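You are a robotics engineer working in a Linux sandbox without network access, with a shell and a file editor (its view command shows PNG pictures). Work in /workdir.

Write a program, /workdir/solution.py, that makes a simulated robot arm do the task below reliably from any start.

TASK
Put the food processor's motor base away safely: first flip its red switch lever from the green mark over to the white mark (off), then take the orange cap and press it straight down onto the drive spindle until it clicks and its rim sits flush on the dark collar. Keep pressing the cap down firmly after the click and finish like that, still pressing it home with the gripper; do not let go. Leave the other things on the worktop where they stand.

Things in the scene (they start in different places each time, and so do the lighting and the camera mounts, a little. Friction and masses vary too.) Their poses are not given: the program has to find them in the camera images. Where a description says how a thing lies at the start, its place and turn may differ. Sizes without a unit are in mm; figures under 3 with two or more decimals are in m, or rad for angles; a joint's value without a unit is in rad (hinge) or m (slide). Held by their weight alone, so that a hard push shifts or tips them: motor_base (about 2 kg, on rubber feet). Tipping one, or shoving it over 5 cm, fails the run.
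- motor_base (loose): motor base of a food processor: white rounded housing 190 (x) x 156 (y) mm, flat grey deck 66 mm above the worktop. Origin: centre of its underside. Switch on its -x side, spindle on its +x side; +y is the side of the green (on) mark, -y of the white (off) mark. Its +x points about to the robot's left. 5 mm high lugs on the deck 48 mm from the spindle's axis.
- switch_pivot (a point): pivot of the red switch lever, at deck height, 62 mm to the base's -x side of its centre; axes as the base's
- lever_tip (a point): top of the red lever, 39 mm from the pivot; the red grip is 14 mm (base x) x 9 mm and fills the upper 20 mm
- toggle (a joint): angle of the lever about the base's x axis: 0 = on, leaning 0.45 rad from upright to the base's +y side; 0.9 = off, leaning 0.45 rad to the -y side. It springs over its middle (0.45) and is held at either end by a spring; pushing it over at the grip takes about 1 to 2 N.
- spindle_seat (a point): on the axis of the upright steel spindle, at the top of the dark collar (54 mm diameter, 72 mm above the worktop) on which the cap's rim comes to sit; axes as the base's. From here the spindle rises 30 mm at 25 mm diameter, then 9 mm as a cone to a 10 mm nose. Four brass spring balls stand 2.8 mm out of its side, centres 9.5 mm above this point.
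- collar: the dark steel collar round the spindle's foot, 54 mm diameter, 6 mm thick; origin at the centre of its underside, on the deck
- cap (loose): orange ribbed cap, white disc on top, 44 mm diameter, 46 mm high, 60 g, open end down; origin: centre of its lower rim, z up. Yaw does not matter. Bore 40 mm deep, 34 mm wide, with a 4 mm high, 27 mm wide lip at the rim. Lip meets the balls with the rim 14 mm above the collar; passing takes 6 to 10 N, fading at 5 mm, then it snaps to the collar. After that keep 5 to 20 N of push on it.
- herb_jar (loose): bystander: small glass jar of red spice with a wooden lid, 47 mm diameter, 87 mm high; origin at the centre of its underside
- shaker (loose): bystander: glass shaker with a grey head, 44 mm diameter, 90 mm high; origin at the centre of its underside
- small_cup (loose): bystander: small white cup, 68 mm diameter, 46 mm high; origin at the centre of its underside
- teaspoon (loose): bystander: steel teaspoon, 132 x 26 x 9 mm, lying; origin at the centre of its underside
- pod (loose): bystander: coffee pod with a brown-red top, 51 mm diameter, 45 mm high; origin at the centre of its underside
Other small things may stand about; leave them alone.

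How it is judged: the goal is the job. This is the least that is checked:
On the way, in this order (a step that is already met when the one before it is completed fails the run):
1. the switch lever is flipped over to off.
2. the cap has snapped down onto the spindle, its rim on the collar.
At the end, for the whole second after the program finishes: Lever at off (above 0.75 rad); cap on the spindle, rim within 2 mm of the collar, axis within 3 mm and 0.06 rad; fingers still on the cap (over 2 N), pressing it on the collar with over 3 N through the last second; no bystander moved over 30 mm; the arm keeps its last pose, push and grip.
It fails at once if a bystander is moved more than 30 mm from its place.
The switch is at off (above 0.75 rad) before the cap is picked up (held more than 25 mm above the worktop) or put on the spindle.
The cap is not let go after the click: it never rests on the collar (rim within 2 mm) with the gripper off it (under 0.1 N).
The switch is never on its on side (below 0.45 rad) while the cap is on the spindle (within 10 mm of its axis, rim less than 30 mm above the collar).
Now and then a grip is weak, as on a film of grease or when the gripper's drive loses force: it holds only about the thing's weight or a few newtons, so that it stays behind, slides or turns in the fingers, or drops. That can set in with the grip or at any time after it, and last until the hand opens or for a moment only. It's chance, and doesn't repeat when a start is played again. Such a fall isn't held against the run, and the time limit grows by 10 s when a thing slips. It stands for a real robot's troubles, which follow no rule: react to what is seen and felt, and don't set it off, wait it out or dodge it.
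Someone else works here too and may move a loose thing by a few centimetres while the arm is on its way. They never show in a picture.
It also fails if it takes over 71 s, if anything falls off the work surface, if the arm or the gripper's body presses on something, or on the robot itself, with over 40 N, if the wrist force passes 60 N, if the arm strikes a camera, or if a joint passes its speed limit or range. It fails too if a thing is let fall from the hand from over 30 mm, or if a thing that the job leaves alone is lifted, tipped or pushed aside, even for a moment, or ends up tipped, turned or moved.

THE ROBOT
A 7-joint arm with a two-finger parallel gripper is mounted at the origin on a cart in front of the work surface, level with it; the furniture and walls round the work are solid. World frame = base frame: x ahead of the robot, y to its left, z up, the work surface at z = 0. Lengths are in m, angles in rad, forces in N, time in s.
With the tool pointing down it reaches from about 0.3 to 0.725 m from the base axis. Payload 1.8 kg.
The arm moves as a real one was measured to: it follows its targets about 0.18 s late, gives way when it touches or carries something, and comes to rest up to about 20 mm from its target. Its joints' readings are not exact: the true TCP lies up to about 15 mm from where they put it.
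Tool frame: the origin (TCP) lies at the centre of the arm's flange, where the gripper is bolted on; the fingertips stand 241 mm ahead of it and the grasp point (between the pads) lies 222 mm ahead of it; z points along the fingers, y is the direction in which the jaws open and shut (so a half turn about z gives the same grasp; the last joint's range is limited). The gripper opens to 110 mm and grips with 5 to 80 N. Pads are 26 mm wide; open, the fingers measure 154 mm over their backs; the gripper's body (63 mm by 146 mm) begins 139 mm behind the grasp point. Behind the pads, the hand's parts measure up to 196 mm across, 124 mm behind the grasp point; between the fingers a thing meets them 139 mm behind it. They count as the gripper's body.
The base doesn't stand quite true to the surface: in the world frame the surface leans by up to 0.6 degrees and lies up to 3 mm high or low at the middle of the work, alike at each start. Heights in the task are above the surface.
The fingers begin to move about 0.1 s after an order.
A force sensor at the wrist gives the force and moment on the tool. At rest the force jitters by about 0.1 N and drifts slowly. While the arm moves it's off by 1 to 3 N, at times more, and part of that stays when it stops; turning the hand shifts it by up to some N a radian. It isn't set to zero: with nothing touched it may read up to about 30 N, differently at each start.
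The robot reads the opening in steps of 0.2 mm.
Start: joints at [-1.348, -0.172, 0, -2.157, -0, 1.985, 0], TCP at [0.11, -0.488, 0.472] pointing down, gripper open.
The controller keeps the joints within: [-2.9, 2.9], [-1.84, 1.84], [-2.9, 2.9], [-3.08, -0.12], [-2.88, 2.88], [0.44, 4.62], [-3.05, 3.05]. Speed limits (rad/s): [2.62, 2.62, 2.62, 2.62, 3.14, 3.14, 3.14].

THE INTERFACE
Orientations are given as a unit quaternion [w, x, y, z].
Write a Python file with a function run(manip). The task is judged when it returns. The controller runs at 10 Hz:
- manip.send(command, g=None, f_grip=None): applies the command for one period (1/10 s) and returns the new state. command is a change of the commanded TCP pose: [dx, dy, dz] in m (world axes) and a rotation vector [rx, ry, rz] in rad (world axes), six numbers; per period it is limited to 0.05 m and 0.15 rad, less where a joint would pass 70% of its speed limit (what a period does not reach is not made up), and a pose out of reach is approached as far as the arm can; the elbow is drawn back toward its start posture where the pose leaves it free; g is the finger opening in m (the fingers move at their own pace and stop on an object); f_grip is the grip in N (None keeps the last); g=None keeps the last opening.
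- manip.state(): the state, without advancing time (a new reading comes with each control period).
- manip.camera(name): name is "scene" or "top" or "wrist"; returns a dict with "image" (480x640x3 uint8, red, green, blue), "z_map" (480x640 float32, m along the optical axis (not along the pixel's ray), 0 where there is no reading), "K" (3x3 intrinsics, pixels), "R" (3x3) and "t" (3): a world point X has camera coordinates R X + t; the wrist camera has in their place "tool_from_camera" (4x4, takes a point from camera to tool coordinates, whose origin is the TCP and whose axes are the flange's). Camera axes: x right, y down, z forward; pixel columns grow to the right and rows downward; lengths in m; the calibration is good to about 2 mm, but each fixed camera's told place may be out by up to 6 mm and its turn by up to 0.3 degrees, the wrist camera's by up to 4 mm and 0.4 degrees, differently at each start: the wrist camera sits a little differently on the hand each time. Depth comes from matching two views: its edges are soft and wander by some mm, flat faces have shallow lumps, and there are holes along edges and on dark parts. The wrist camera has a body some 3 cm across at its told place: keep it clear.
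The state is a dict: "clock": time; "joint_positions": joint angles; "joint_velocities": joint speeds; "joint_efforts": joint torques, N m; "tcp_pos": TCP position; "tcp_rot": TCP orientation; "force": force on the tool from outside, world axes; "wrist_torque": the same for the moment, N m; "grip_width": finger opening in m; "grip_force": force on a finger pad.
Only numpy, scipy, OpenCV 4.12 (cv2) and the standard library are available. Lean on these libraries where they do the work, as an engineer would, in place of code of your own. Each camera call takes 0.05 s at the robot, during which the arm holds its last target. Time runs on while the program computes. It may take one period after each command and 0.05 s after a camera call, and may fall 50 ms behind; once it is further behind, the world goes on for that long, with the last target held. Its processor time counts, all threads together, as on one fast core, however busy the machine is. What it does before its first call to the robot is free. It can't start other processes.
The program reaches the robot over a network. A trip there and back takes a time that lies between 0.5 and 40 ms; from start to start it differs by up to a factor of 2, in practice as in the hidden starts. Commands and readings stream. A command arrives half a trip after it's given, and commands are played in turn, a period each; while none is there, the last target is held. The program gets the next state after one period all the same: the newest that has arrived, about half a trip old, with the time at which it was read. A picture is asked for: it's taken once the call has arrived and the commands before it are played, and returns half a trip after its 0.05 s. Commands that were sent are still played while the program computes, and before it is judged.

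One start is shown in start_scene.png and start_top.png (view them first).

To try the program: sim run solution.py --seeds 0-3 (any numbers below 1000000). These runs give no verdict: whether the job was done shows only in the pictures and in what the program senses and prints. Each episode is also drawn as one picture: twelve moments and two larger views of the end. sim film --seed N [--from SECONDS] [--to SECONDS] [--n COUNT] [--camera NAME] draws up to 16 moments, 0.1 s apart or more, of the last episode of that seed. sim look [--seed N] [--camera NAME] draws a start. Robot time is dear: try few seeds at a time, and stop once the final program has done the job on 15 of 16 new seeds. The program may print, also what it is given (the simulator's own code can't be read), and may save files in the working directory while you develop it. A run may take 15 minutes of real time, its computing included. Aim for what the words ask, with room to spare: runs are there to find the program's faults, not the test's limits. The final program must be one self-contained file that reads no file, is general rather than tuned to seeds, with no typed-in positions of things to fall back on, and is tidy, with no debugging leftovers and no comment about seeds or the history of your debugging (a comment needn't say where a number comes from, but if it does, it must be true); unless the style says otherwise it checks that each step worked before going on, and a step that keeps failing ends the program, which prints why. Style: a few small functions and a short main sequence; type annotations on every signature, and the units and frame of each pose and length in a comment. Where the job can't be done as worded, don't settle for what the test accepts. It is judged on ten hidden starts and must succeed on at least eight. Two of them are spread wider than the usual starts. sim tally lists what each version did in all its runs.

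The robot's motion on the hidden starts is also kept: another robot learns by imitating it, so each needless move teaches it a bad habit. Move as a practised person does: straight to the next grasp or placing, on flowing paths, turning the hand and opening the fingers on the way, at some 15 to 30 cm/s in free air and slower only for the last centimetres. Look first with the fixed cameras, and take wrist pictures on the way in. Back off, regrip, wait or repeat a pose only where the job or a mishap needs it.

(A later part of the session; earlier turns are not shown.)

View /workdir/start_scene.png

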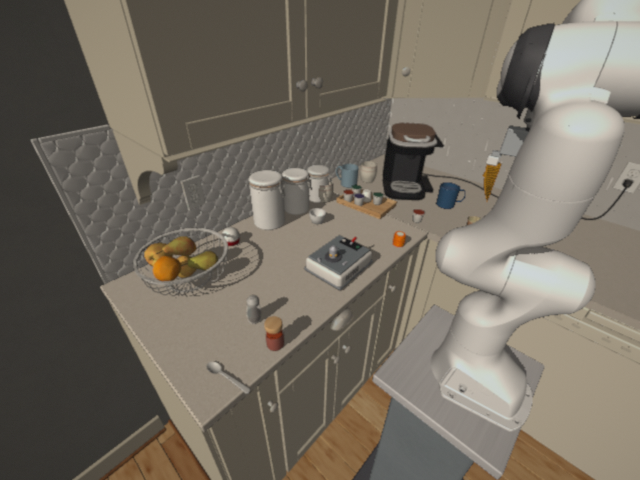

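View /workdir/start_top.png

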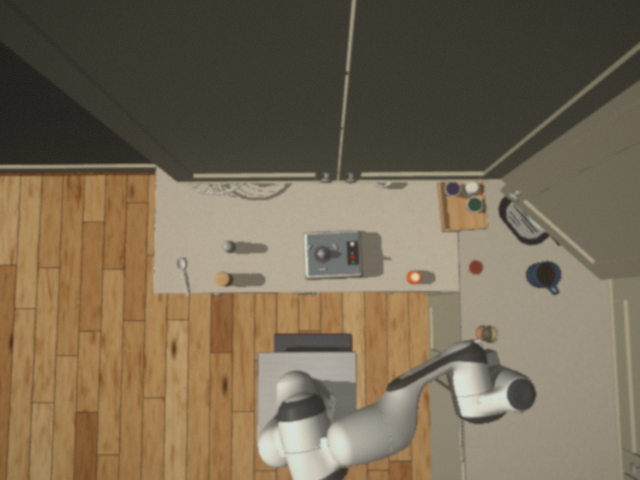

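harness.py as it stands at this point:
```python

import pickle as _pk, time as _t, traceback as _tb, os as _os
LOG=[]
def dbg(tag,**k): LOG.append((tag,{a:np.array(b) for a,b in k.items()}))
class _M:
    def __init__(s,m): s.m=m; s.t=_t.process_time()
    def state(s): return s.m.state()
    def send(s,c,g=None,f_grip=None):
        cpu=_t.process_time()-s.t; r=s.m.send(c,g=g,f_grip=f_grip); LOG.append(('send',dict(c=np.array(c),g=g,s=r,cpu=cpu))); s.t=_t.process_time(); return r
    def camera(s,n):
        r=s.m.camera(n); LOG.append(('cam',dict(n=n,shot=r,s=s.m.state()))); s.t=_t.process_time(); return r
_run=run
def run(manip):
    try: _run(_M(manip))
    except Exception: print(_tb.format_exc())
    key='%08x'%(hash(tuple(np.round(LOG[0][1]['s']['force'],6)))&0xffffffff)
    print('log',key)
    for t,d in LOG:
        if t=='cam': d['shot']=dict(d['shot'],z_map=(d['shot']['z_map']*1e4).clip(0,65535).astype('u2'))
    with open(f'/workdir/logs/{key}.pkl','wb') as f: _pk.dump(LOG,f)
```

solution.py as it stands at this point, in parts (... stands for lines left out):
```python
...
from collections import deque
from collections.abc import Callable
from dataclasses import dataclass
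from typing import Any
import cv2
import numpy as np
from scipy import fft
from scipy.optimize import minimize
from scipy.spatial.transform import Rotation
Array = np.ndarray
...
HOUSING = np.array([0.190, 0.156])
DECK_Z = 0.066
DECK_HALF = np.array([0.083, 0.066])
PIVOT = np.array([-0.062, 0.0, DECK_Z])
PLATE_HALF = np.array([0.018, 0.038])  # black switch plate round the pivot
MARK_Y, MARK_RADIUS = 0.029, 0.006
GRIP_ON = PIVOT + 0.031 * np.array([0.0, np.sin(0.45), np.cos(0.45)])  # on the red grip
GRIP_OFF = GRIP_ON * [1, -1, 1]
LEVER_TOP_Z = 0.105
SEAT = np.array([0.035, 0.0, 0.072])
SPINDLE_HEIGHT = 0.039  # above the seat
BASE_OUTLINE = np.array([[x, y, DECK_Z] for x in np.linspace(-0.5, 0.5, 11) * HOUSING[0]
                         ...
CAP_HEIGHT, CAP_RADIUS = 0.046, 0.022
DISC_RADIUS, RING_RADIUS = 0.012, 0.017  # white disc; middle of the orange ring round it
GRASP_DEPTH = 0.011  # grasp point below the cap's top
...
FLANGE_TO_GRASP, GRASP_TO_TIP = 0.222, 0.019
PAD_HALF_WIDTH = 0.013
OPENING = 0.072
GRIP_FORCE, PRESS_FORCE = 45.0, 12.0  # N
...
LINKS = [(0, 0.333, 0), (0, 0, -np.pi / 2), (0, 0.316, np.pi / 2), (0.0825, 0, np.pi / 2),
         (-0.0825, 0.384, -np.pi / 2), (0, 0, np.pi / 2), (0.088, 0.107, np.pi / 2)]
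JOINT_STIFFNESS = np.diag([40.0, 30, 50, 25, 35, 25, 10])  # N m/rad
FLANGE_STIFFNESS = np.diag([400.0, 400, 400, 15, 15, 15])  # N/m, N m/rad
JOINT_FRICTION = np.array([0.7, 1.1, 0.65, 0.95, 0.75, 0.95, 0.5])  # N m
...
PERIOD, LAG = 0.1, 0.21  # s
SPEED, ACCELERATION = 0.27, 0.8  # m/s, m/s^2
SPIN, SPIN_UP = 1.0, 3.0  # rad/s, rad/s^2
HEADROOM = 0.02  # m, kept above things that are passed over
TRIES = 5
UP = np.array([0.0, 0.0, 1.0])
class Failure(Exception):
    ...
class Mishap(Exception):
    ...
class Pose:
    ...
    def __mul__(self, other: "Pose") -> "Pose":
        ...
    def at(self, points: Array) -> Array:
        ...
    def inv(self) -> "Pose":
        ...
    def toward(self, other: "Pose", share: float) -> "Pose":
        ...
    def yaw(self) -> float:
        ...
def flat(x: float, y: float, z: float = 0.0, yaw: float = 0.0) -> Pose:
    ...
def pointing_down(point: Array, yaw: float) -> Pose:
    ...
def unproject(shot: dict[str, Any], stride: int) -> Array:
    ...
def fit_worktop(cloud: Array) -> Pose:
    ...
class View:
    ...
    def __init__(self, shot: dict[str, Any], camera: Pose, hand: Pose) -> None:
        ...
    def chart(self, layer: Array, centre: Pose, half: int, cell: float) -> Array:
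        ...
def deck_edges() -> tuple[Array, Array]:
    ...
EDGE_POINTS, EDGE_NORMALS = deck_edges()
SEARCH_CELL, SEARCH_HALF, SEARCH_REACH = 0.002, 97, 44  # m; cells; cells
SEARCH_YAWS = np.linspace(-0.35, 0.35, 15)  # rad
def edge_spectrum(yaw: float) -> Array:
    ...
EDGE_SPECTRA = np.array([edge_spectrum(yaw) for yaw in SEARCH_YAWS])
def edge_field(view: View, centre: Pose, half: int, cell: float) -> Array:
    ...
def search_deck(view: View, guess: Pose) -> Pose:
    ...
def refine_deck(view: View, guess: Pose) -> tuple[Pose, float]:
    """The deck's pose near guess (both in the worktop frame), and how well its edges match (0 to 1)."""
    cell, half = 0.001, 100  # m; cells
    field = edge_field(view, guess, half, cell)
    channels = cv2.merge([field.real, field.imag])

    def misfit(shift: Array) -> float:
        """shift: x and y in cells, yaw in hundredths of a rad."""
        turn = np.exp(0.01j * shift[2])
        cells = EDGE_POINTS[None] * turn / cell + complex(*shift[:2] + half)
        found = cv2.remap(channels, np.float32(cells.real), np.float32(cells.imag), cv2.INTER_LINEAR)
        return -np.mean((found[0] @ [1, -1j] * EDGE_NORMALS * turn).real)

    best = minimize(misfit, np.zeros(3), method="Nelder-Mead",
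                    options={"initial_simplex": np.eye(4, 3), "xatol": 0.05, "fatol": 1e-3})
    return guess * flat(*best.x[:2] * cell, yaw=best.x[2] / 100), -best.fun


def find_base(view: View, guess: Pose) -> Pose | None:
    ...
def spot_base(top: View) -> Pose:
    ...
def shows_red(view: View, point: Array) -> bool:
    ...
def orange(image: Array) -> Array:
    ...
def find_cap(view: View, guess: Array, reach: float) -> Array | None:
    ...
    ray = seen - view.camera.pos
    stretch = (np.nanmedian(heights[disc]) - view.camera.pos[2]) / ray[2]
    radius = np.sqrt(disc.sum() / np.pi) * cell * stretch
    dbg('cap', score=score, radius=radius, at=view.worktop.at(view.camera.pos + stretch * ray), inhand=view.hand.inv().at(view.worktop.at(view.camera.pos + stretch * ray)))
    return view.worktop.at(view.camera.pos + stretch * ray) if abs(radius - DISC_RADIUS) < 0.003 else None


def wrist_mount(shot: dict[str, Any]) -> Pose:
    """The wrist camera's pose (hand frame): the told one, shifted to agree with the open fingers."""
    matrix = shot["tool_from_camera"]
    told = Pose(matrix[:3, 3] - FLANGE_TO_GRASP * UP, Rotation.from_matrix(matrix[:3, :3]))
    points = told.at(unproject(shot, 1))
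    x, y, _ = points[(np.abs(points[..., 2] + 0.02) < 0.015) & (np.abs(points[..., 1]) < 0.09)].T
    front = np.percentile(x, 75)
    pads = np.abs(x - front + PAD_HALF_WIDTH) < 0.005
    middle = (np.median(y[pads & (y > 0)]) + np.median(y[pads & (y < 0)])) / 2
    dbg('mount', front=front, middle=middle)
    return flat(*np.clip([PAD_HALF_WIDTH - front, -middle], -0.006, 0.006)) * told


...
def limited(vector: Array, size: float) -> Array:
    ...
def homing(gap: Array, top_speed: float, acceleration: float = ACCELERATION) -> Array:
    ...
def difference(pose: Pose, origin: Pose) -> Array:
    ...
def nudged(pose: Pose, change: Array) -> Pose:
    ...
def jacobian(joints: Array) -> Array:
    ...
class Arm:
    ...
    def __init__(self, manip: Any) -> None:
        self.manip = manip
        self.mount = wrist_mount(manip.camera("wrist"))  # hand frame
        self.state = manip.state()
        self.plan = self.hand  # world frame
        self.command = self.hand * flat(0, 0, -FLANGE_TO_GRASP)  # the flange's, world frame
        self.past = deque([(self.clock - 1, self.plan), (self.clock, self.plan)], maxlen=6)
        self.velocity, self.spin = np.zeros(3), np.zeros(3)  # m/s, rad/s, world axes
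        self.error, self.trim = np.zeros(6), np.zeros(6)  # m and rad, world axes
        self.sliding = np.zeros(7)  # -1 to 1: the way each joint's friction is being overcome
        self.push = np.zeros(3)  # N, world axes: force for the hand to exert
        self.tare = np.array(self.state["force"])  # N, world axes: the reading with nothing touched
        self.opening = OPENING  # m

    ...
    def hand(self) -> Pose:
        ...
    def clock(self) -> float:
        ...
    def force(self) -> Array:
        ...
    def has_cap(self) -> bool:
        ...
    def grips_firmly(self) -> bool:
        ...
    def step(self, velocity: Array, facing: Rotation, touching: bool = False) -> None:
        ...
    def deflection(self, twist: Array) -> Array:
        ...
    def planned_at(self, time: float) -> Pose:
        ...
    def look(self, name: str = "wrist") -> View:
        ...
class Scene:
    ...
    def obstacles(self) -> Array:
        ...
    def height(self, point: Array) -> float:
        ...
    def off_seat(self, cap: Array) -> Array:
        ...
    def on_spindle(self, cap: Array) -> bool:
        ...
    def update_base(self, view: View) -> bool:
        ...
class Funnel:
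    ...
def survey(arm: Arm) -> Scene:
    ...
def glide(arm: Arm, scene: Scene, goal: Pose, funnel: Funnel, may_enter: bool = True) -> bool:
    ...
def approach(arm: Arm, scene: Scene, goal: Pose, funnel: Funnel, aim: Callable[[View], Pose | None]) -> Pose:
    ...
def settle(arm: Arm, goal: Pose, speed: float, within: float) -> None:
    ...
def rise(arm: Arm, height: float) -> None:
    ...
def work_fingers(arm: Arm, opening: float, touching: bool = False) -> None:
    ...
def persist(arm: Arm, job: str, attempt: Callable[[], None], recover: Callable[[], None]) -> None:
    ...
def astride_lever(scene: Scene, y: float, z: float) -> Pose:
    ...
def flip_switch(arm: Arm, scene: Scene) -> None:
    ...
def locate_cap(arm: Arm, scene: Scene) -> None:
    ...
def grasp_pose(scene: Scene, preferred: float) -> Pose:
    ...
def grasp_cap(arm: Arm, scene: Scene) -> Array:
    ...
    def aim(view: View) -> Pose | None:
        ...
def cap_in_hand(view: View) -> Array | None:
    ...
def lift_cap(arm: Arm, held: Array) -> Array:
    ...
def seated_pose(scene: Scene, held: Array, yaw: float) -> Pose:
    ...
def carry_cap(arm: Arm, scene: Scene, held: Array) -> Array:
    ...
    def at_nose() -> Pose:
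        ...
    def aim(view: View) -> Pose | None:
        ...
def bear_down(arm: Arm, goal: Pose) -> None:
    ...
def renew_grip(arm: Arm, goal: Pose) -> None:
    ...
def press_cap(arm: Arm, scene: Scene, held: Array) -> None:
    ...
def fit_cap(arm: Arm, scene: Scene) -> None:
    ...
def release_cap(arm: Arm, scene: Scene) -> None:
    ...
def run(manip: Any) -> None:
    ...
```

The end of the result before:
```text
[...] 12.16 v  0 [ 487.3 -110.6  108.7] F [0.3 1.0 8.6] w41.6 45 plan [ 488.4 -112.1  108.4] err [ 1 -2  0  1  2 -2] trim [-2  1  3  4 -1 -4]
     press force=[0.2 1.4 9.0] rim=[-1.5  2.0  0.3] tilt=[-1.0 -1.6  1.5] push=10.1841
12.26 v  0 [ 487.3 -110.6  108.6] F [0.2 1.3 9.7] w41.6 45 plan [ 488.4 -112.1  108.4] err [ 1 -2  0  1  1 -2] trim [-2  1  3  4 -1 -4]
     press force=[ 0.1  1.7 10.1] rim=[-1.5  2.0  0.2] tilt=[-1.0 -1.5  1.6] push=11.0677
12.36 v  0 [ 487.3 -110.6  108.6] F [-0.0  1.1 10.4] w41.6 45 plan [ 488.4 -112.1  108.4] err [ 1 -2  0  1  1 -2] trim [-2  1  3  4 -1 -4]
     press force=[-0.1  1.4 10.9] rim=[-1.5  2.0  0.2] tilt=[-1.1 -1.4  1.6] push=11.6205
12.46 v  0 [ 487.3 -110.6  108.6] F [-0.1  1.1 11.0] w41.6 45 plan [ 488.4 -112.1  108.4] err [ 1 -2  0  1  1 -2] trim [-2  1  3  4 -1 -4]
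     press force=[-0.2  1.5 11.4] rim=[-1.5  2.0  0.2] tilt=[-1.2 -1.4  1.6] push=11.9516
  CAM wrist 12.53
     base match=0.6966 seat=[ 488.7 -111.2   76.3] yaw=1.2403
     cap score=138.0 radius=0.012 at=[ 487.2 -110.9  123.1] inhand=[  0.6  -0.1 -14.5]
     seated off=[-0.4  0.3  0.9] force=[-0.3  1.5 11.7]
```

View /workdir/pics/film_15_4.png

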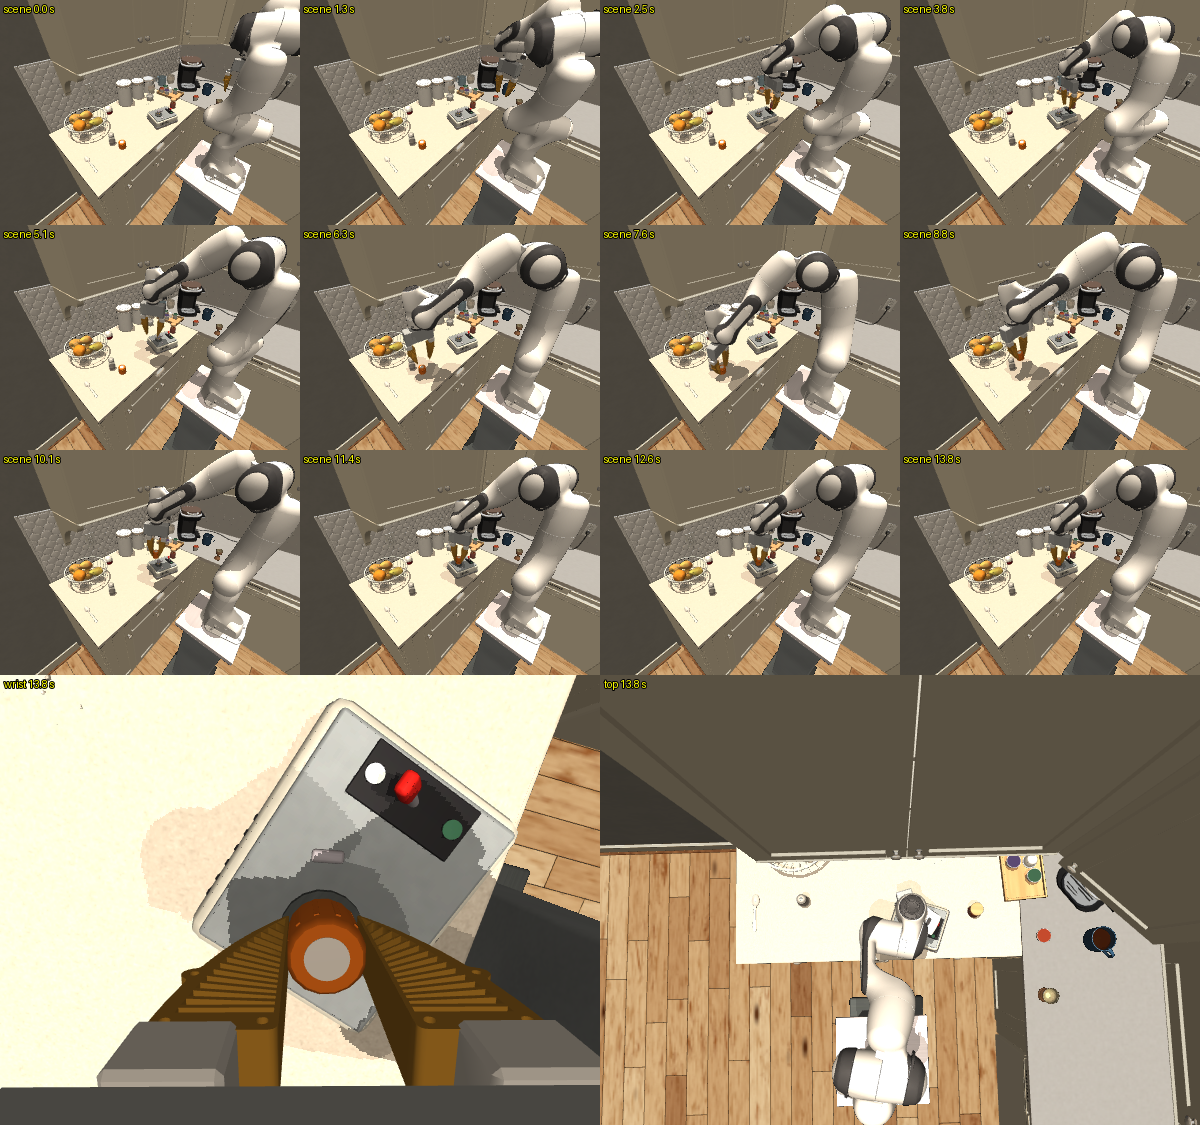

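```bash
cd /workdir; cat > sumr.py <<'E'
import pickle,sys,numpy as np,cv2
from scipy.spatial.transform import Rotation as Rot
np.set_printoptions(precision=1,suppress=True,linewidth=220,floatmode='fixed')
for k in sys.argv[1:]:
    L=pickle.load(open(f'logs/{k}.pkl','rb'));print('==',k,'match',[round(float(d['match']),2) for t,d in L if t=='base'],'cap',[int(d['score']) for t,d in L if t in('cap','nocap')],'red',[round(float(d['share']),1) for t,d in L if t=='red'])
    print('  cpu',[int(d['cpu']*1e3) for t,d in L if t=='send' and d['cpu']>.02],'held',[d['inhand']*1e3 for t,d in L if t=='cap'][-1],'mount',[(float(d['front'].round(4)),float(d['middle'].round(4))) for t,d in L if t=='mount'])
    P=[d for t,d in L if t=='press']
    if P:
        F=np.array([d['force'] for d in P]);r=np.array([d['rim'] for d in P]);print('  press n',len(P),'max above balls',abs(F[r[:,2]>.018]).max(0,initial=0),'max',abs(F).max(0),'rim at nose',r[np.argmin(abs(r[:,2]-.033))]*1e3,'end rim',r[-1]*1e3,'tilt',P[-1]['tilt']*1e3,[(d['off']*1e3,d['force']) for t,d in L if t=='seated'])
    S=[d['s'] for t,d in L if t=='send'];v=[];p=np.array([s['tcp_pos']+Rot.from_quat(s['tcp_rot'],scalar_first=True).apply([0,0,.222]) for s in S]);t=np.array([s['clock'] for s in S])
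    print('  v',''.join('0123456789ABCDEFGHIJ'[min(19,int(x/.03))] for x in np.linalg.norm(np.diff(p,axis=0),axis=1)/np.diff(t)),'q7',np.array([min(s['joint_positions'][6] for s in S),max(s['joint_positions'][6] for s in S)]),'xmax',max(s['tcp_pos'][0] for s in S).round(3))
E
python3 sumr.py 4e5d889c 68b5758b 77cdca06; python3 show.py 68b5758b 1 7 >/dev/null
```

View /workdir/w.png

```text
== 4e5d889c match [0.32, 0.58, 0.57, 0.45, 0.7, 0.64] cap [112, 140, 157, 159, 155, 156, 155] red [0.0, 1.0]
  cpu [103, 37, 103, 85, 59] held [ -1.7  -0.2 -12.4] mount [(0.0105, 0.0007)]
  press n 21 max above balls [0.5 1.2 0.8] max [ 5.8  1.4 22.4] rim at nose [-1.4  0.6 31.2] end rim [-1.5  1.7  1.5] tilt [ 0.0 -5.5 -2.4] [(array([-0.9,  0.5,  0.9]), array([ 1.9,  0.6, 13.0]))]
  v 0379988999988888886543110012321221111112257888887764322100001343689998899734531122111110011000000000 q7 [-0.0  1.5] xmax 0.503
== 68b5758b match [0.3, 0.42, 0.56, 0.49, 0.72, 0.7, 0.7] cap [100, 5, 129, 138, 144, 135, 134, 138] red [0.0, 1.0]
  cpu [126, 27, 21, 36, 22, 96, 31] held [  0.6  -0.1 -14.5] mount [(0.0113, 0.0007)]
  press n 18 max above balls [1.5 1.4 7.1] max [ 2.0  1.7 11.4] rim at nose [-1.1 -0.0 34.9] end rim [-1.5  2.0  0.2] tilt [-1.2 -1.4  1.6] [(array([-0.4,  0.3,  0.9]), array([-0.3,  1.5, 11.7]))]
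  v 047998889888888766423212221122111111335789888888889885566443100013321000023468766789998899724532111111110001100000 q7 [-0.0  1.5] xmax 0.501
== 77cdca06 match [0.3, 0.55, 0.53, 0.53, 0.7, 0.7, 0.72] cap [102, 162, 145, 145, 145, 146, 145, 145] red [0.0, 1.0]
  cpu [121, 65, 49, 23, 102, 62, 22] held [ -1.6  -0.1 -14.0] mount [(0.0135, 0.0015)]
  press n 17 max above balls [0.3 0.5 0.7] max [ 2.1  0.7 11.2] rim at nose [-0.2  1.6 33.0] end rim [-1.0  1.8  0.5] tilt [ 1.9 -3.5  2.1] [(array([-0.2,  0.3,  0.9]), array([ 0.0,  0.6, 11.3]))]
  v 0479998899988889985665221222112211111123578998888888888888667643333210000134468998999988889723432121111110000200000 q7 [0.0 2.6] xmax 0.54
```

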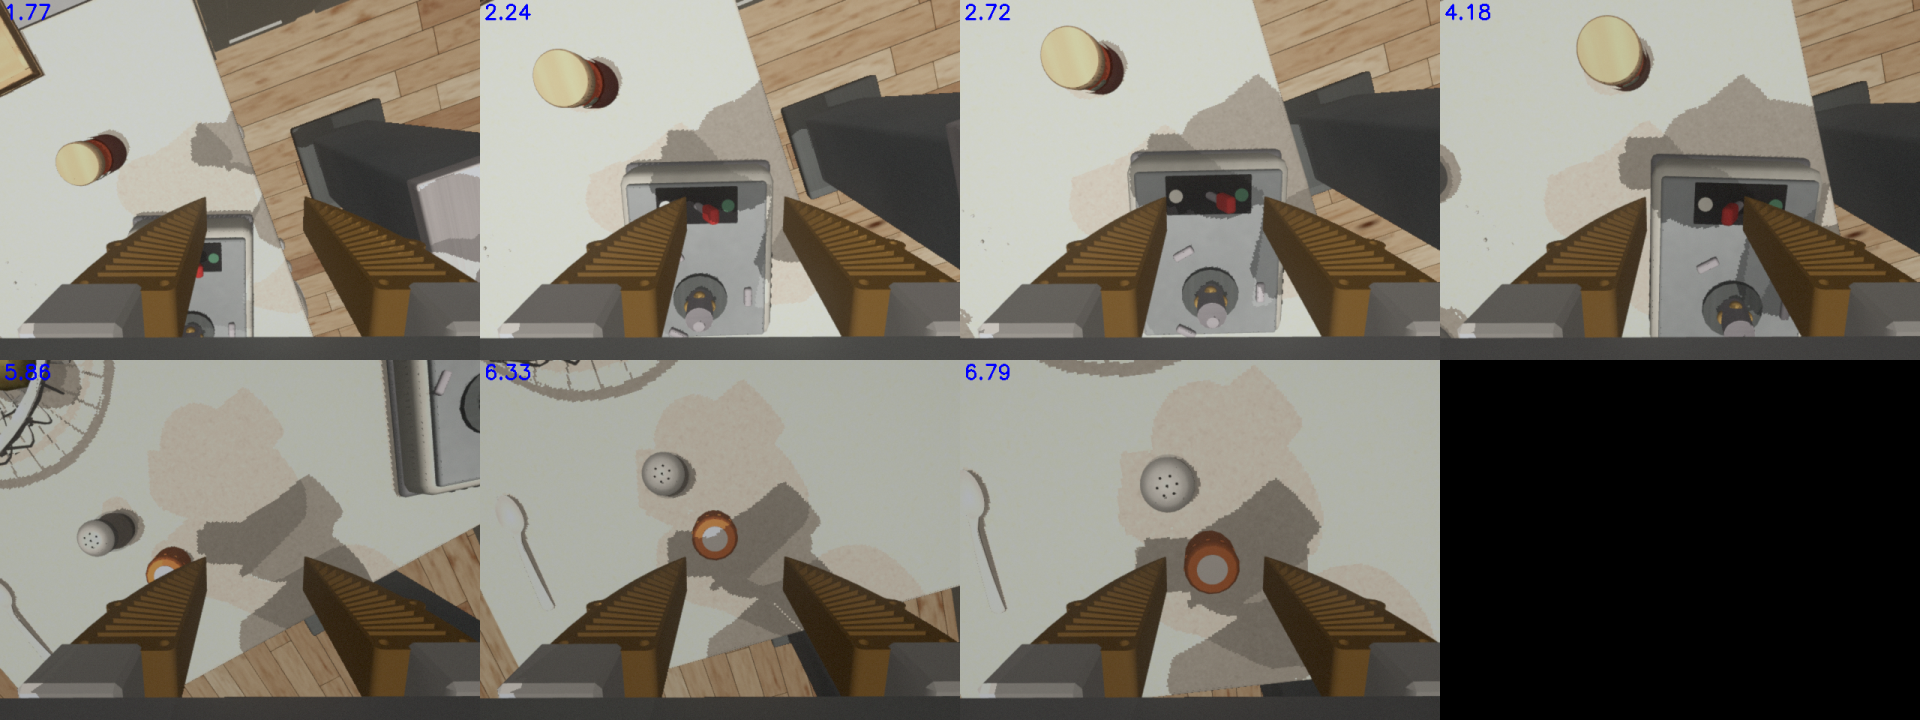

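```bash
cd /workdir; cat > replay.py <<'E'
import pickle,sys,numpy as np,time
from scipy.spatial.transform import Rotation as Rot
def module(subs=()):
    src=open('solution.py').read()
    for a,b in subs:
        assert a in src,a; src=src.replace(a,b)
    S={'__name__':'__main__'};exec(src+"\nLOG=[]\ndef dbg(t,**k):LOG.append((t,k))\n",S);return S
def views(S,key):
    L=pickle.load(open(f'logs/{key}.pkl','rb'));Pose,flat=S['Pose'],S['flat'];prev=None;mount=None
    hp=lambda s:Pose(s['tcp_pos'],Rot.from_quat(s['tcp_rot'],scalar_first=True))*flat(0,0,.222)
    for i,(t,d) in enumerate(L):
        if t=='cam':
            sh=dict(d['shot'],z_map=d['shot']['z_map'].astype('f4')/1e4)
            if mount is None: mount=S['wrist_mount'](sh)
            else:
                h=hp(d['s']).toward(hp(prev),.05/max(d['s']['clock']-prev['clock'],.05));after=[]
                for tt,dd in L[i+1:]:
                    if tt in('send','cam'):break
                    after.append((tt,dd))
                yield d['n'],d['s']['clock'],S['View'](sh,h*mount if d['n']=='wrist' else Pose(sh['t'],Rot.from_matrix(sh['R'])).inv(),h),dict(after)
        if 's' in d: prev=d['s']
E
cat > t3.py <<'E'
from replay import *
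np.set_printoptions(precision=1,suppress=True,linewidth=220,floatmode='fixed')
rng=np.random.default_rng(0)
for name,subs in [('old',[]),('cubic',[("np.float32(cells.imag), cv2.INTER_LINEAR","np.float32(cells.imag), cv2.INTER_CUBIC")]),
  ('fine',[("cell, half = 0.001, 100","cell, half = 0.0007, 140"),("channels = cv2.merge([field.real, field.imag])","channels = cv2.GaussianBlur(cv2.merge([field.real, field.imag]),(0,0),1.5)"),("np.float32(cells.imag), cv2.INTER_LINEAR","np.float32(cells.imag), cv2.INTER_CUBIC")]),
  ('blur',[("channels = cv2.merge([field.real, field.imag])","channels = cv2.GaussianBlur(cv2.merge([field.real, field.imag]),(0,0),1)"),("np.float32(cells.imag), cv2.INTER_LINEAR","np.float32(cells.imag), cv2.INTER_LANCZOS4"),('1e-3','1e-4')])]:
  S=module(subs);print(name)
  for key in sys.argv[1:]:
    for n,t,v,a in views(S,key):
        if 'base' in a:
            r=[];t0=time.process_time()
            for k in range(8):
                g=S['flat'](*a['base']['seat'][:2]+rng.uniform(-.01,.01,2),0,a['base']['yaw']+rng.uniform(-.1,.1))*S['flat'](-.035,0);S['find_base'](v,g);d=S['LOG'][-1][1];r.append(np.r_[d['seat'][:2],d['yaw'],d['match']])
            r=np.array(r)*1e3;print('  ',key,round(t,2),r.mean(0),r.std(0),round((time.process_time()-t0)/8*1e3), (a['cap']['at'][:2]*1e3 if 'seated' in a else ''))
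E
OMP_NUM_THREADS=1 python3 t3.py 68b5758b 4e5d889c
```

```text
old
   68b5758b 1.77 [ 472.6 -110.8 1349.9  268.5] [ 3.8  2.0 42.0 11.8] 29 
   68b5758b 2.24 [ 487.7 -116.2 1208.9  432.1] [ 2.1  1.2 24.9  8.1] 25 
   68b5758b 2.72 [ 484.0 -114.8 1252.3  576.7] [ 1.7  1.0 18.8 15.6] 22 
   68b5758b 4.18 [ 485.2 -113.9 1248.5  488.5] [ 1.2  0.9 12.6 12.6] 22 
   68b5758b 9.93 [ 492.1 -112.6 1239.8  724.1] [0.1 0.1 2.1 2.3] 22 
   68b5758b 10.36 [ 490.2 -113.7 1239.9  694.3] [0.0 0.1 1.3 1.2] 22 
   68b5758b 12.53 [ 488.5 -111.2 1243.9  690.2] [0.1 0.1 2.0 1.7] 25 [ 487.2 -110.9]
   4e5d889c 2.2 [ 440.0  -14.6 1633.1  315.8] [0.1 0.1 1.6 1.4] 21 
   4e5d889c 2.67 [ 442.3  -11.1 1632.1  572.5] [0.1 0.2 1.5 1.3] 22 
   4e5d889c 4.54 [ 443.2   -9.2 1640.6  566.1] [0.2 0.1 1.3 1.2] 21 
   4e5d889c 8.28 [ 444.3  -11.5 1633.2  454.0] [0.6 0.1 5.9 4.2] 21 
   4e5d889c 8.71 [ 444.7   -8.2 1642.7  696.8] [0.3 0.1 2.2 2.1] 19 
   4e5d889c 11.18 [ 444.0   -5.4 1645.0  640.6] [0.3 0.1 2.7 4.0] 20 [442.4  -6.0]
cubic
   68b5758b 1.77 [ 474.8 -112.0 1324.9  281.3] [ 4.1  2.2 46.6 12.7] 19 
   68b5758b 2.24 [ 488.5 -116.1 1202.4  441.0] [ 1.9  1.4 23.2  7.9] 20 
   68b5758b 2.72 [ 483.1 -114.2 1264.2  588.2] [ 1.6  1.1 19.2 19.1] 20 
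   68b5758b 4.18 [ 485.2 -114.5 1246.8  506.6] [ 1.0  0.5 11.0 11.3] 20 
   68b5758b 9.93 [ 492.1 -112.7 1239.2  744.1] [0.1 0.0 1.6 2.5] 20 
   68b5758b 10.36 [ 490.2 -113.8 1240.1  714.9] [0.0 0.0 1.2 2.6] 20 
   68b5758b 12.53 [ 488.5 -111.2 1242.8  709.4] [0.1 0.1 1.0 3.2] 20 [ 487.2 -110.9]
   4e5d889c 2.2 [ 439.7  -13.9 1634.4  319.1] [ 0.4  1.2  3.7 10.4] 19 
   4e5d889c 2.67 [ 442.3  -11.1 1632.6  587.9] [0.1 0.1 2.0 2.6] 19 
   4e5d889c 4.54 [ 443.2   -9.2 1639.0  584.0] [0.1 0.0 1.1 3.4] 19 
   4e5d889c 8.28 [ 444.7  -11.5 1630.2  469.1] [0.2 0.1 1.2 2.4] 20 
   4e5d889c 8.71 [ 444.7   -8.2 1643.6  715.9] [0.1 0.0 0.8 1.8] 21 
   4e5d889c 11.18 [ 444.0   -5.5 1644.9  663.2] [0.1 0.0 0.7 2.2] 20 [442.4  -6.0]
fine
   68b5758b 1.77 [ 474.4 -111.9 1329.6  214.6] [ 2.7  1.4 30.5  9.5] 24 
   68b5758b 2.24 [ 487.3 -116.7 1210.3  337.0] [ 1.7  0.2 16.7  7.4] 23 
   68b5758b 2.72 [ 485.4 -115.1 1239.9  464.9] [0.1 0.1 0.5 2.2] 24 
   68b5758b 4.18 [ 485.7 -114.0 1244.0  387.1] [0.1 0.1 0.9 0.6] 23 
   68b5758b 9.93 [ 492.1 -112.9 1237.8  573.8] [0.0 0.0 0.3 0.4] 22 
   68b5758b 10.36 [ 490.1 -113.9 1239.8  552.2] [0.1 0.0 0.5 0.5] 22 
   68b5758b 12.53 [ 488.5 -111.3 1242.5  545.0] [0.0 0.0 0.2 0.5] 23 [ 487.2 -110.9]
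   4e5d889c 2.2 [ 440.4  -14.4 1628.2  239.7] [ 1.0  0.3 10.1  2.8] 23 
   4e5d889c 2.67 [ 442.2  -10.6 1632.9  455.2] [0.0 0.0 0.5 0.2] 23 
   4e5d889c 4.54 [ 443.0   -8.9 1641.3  446.2] [0.1 0.0 0.6 0.9] 24 
   4e5d889c 8.28 [ 444.4  -11.3 1632.0  354.6] [0.1 0.0 0.7 0.7] 22 
   4e5d889c 8.71 [ 444.7   -8.1 1642.3  554.1] [0.0 0.0 0.5 0.6] 23 
   4e5d889c 11.18 [ 444.0   -5.4 1643.9  482.7] [0.0 0.0 0.3 0.4] 24 [442.4  -6.0]
blur
   68b5758b 1.77 [ 477.0 -113.3 1300.0  254.8] [ 4.7  2.6 53.5 11.0] 22 
   68b5758b 2.24 [ 487.1 -116.6 1212.6  388.1] [ 2.0  0.1 20.1  7.1] 22 
   68b5758b 2.72 [ 485.0 -115.1 1243.5  521.7] [ 0.9  0.5 10.3  5.8] 23 
   68b5758b 4.18 [ 485.7 -114.1 1244.4  445.0] [0.0 0.0 0.5 0.4] 22 
   68b5758b 9.93 [ 492.1 -112.9 1238.0  646.8] [0.0 0.0 0.3 0.4] 22 
   68b5758b 10.36 [ 490.2 -113.8 1239.5  619.7] [0.0 0.0 0.2 0.4] 22 
   68b5758b 12.53 [ 488.5 -111.2 1243.0  616.5] [0.1 0.0 0.6 0.4] 22 [ 487.2 -110.9]
   4e5d889c 2.2 [ 440.0  -14.4 1631.4  280.7] [0.0 0.1 0.3 1.0] 22 
   4e5d889c 2.67 [ 442.2  -10.7 1632.7  520.3] [0.0 0.0 0.5 0.7] 21 
   4e5d889c 4.54 [ 443.1   -9.0 1640.2  503.5] [0.0 0.0 0.5 0.9] 22 
   4e5d889c 8.28 [ 444.3  -11.4 1632.7  404.1] [0.1 0.0 0.9 0.5] 23 
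   4e5d889c 8.71 [ 444.7   -8.1 1643.1  623.0] [0.0 0.0 0.4 0.2] 22 
   4e5d889c 11.18 [ 444.1   -5.3 1643.3  555.7] [0.1 0.0 0.9 1.1] 22 [442.4  -6.0]
```

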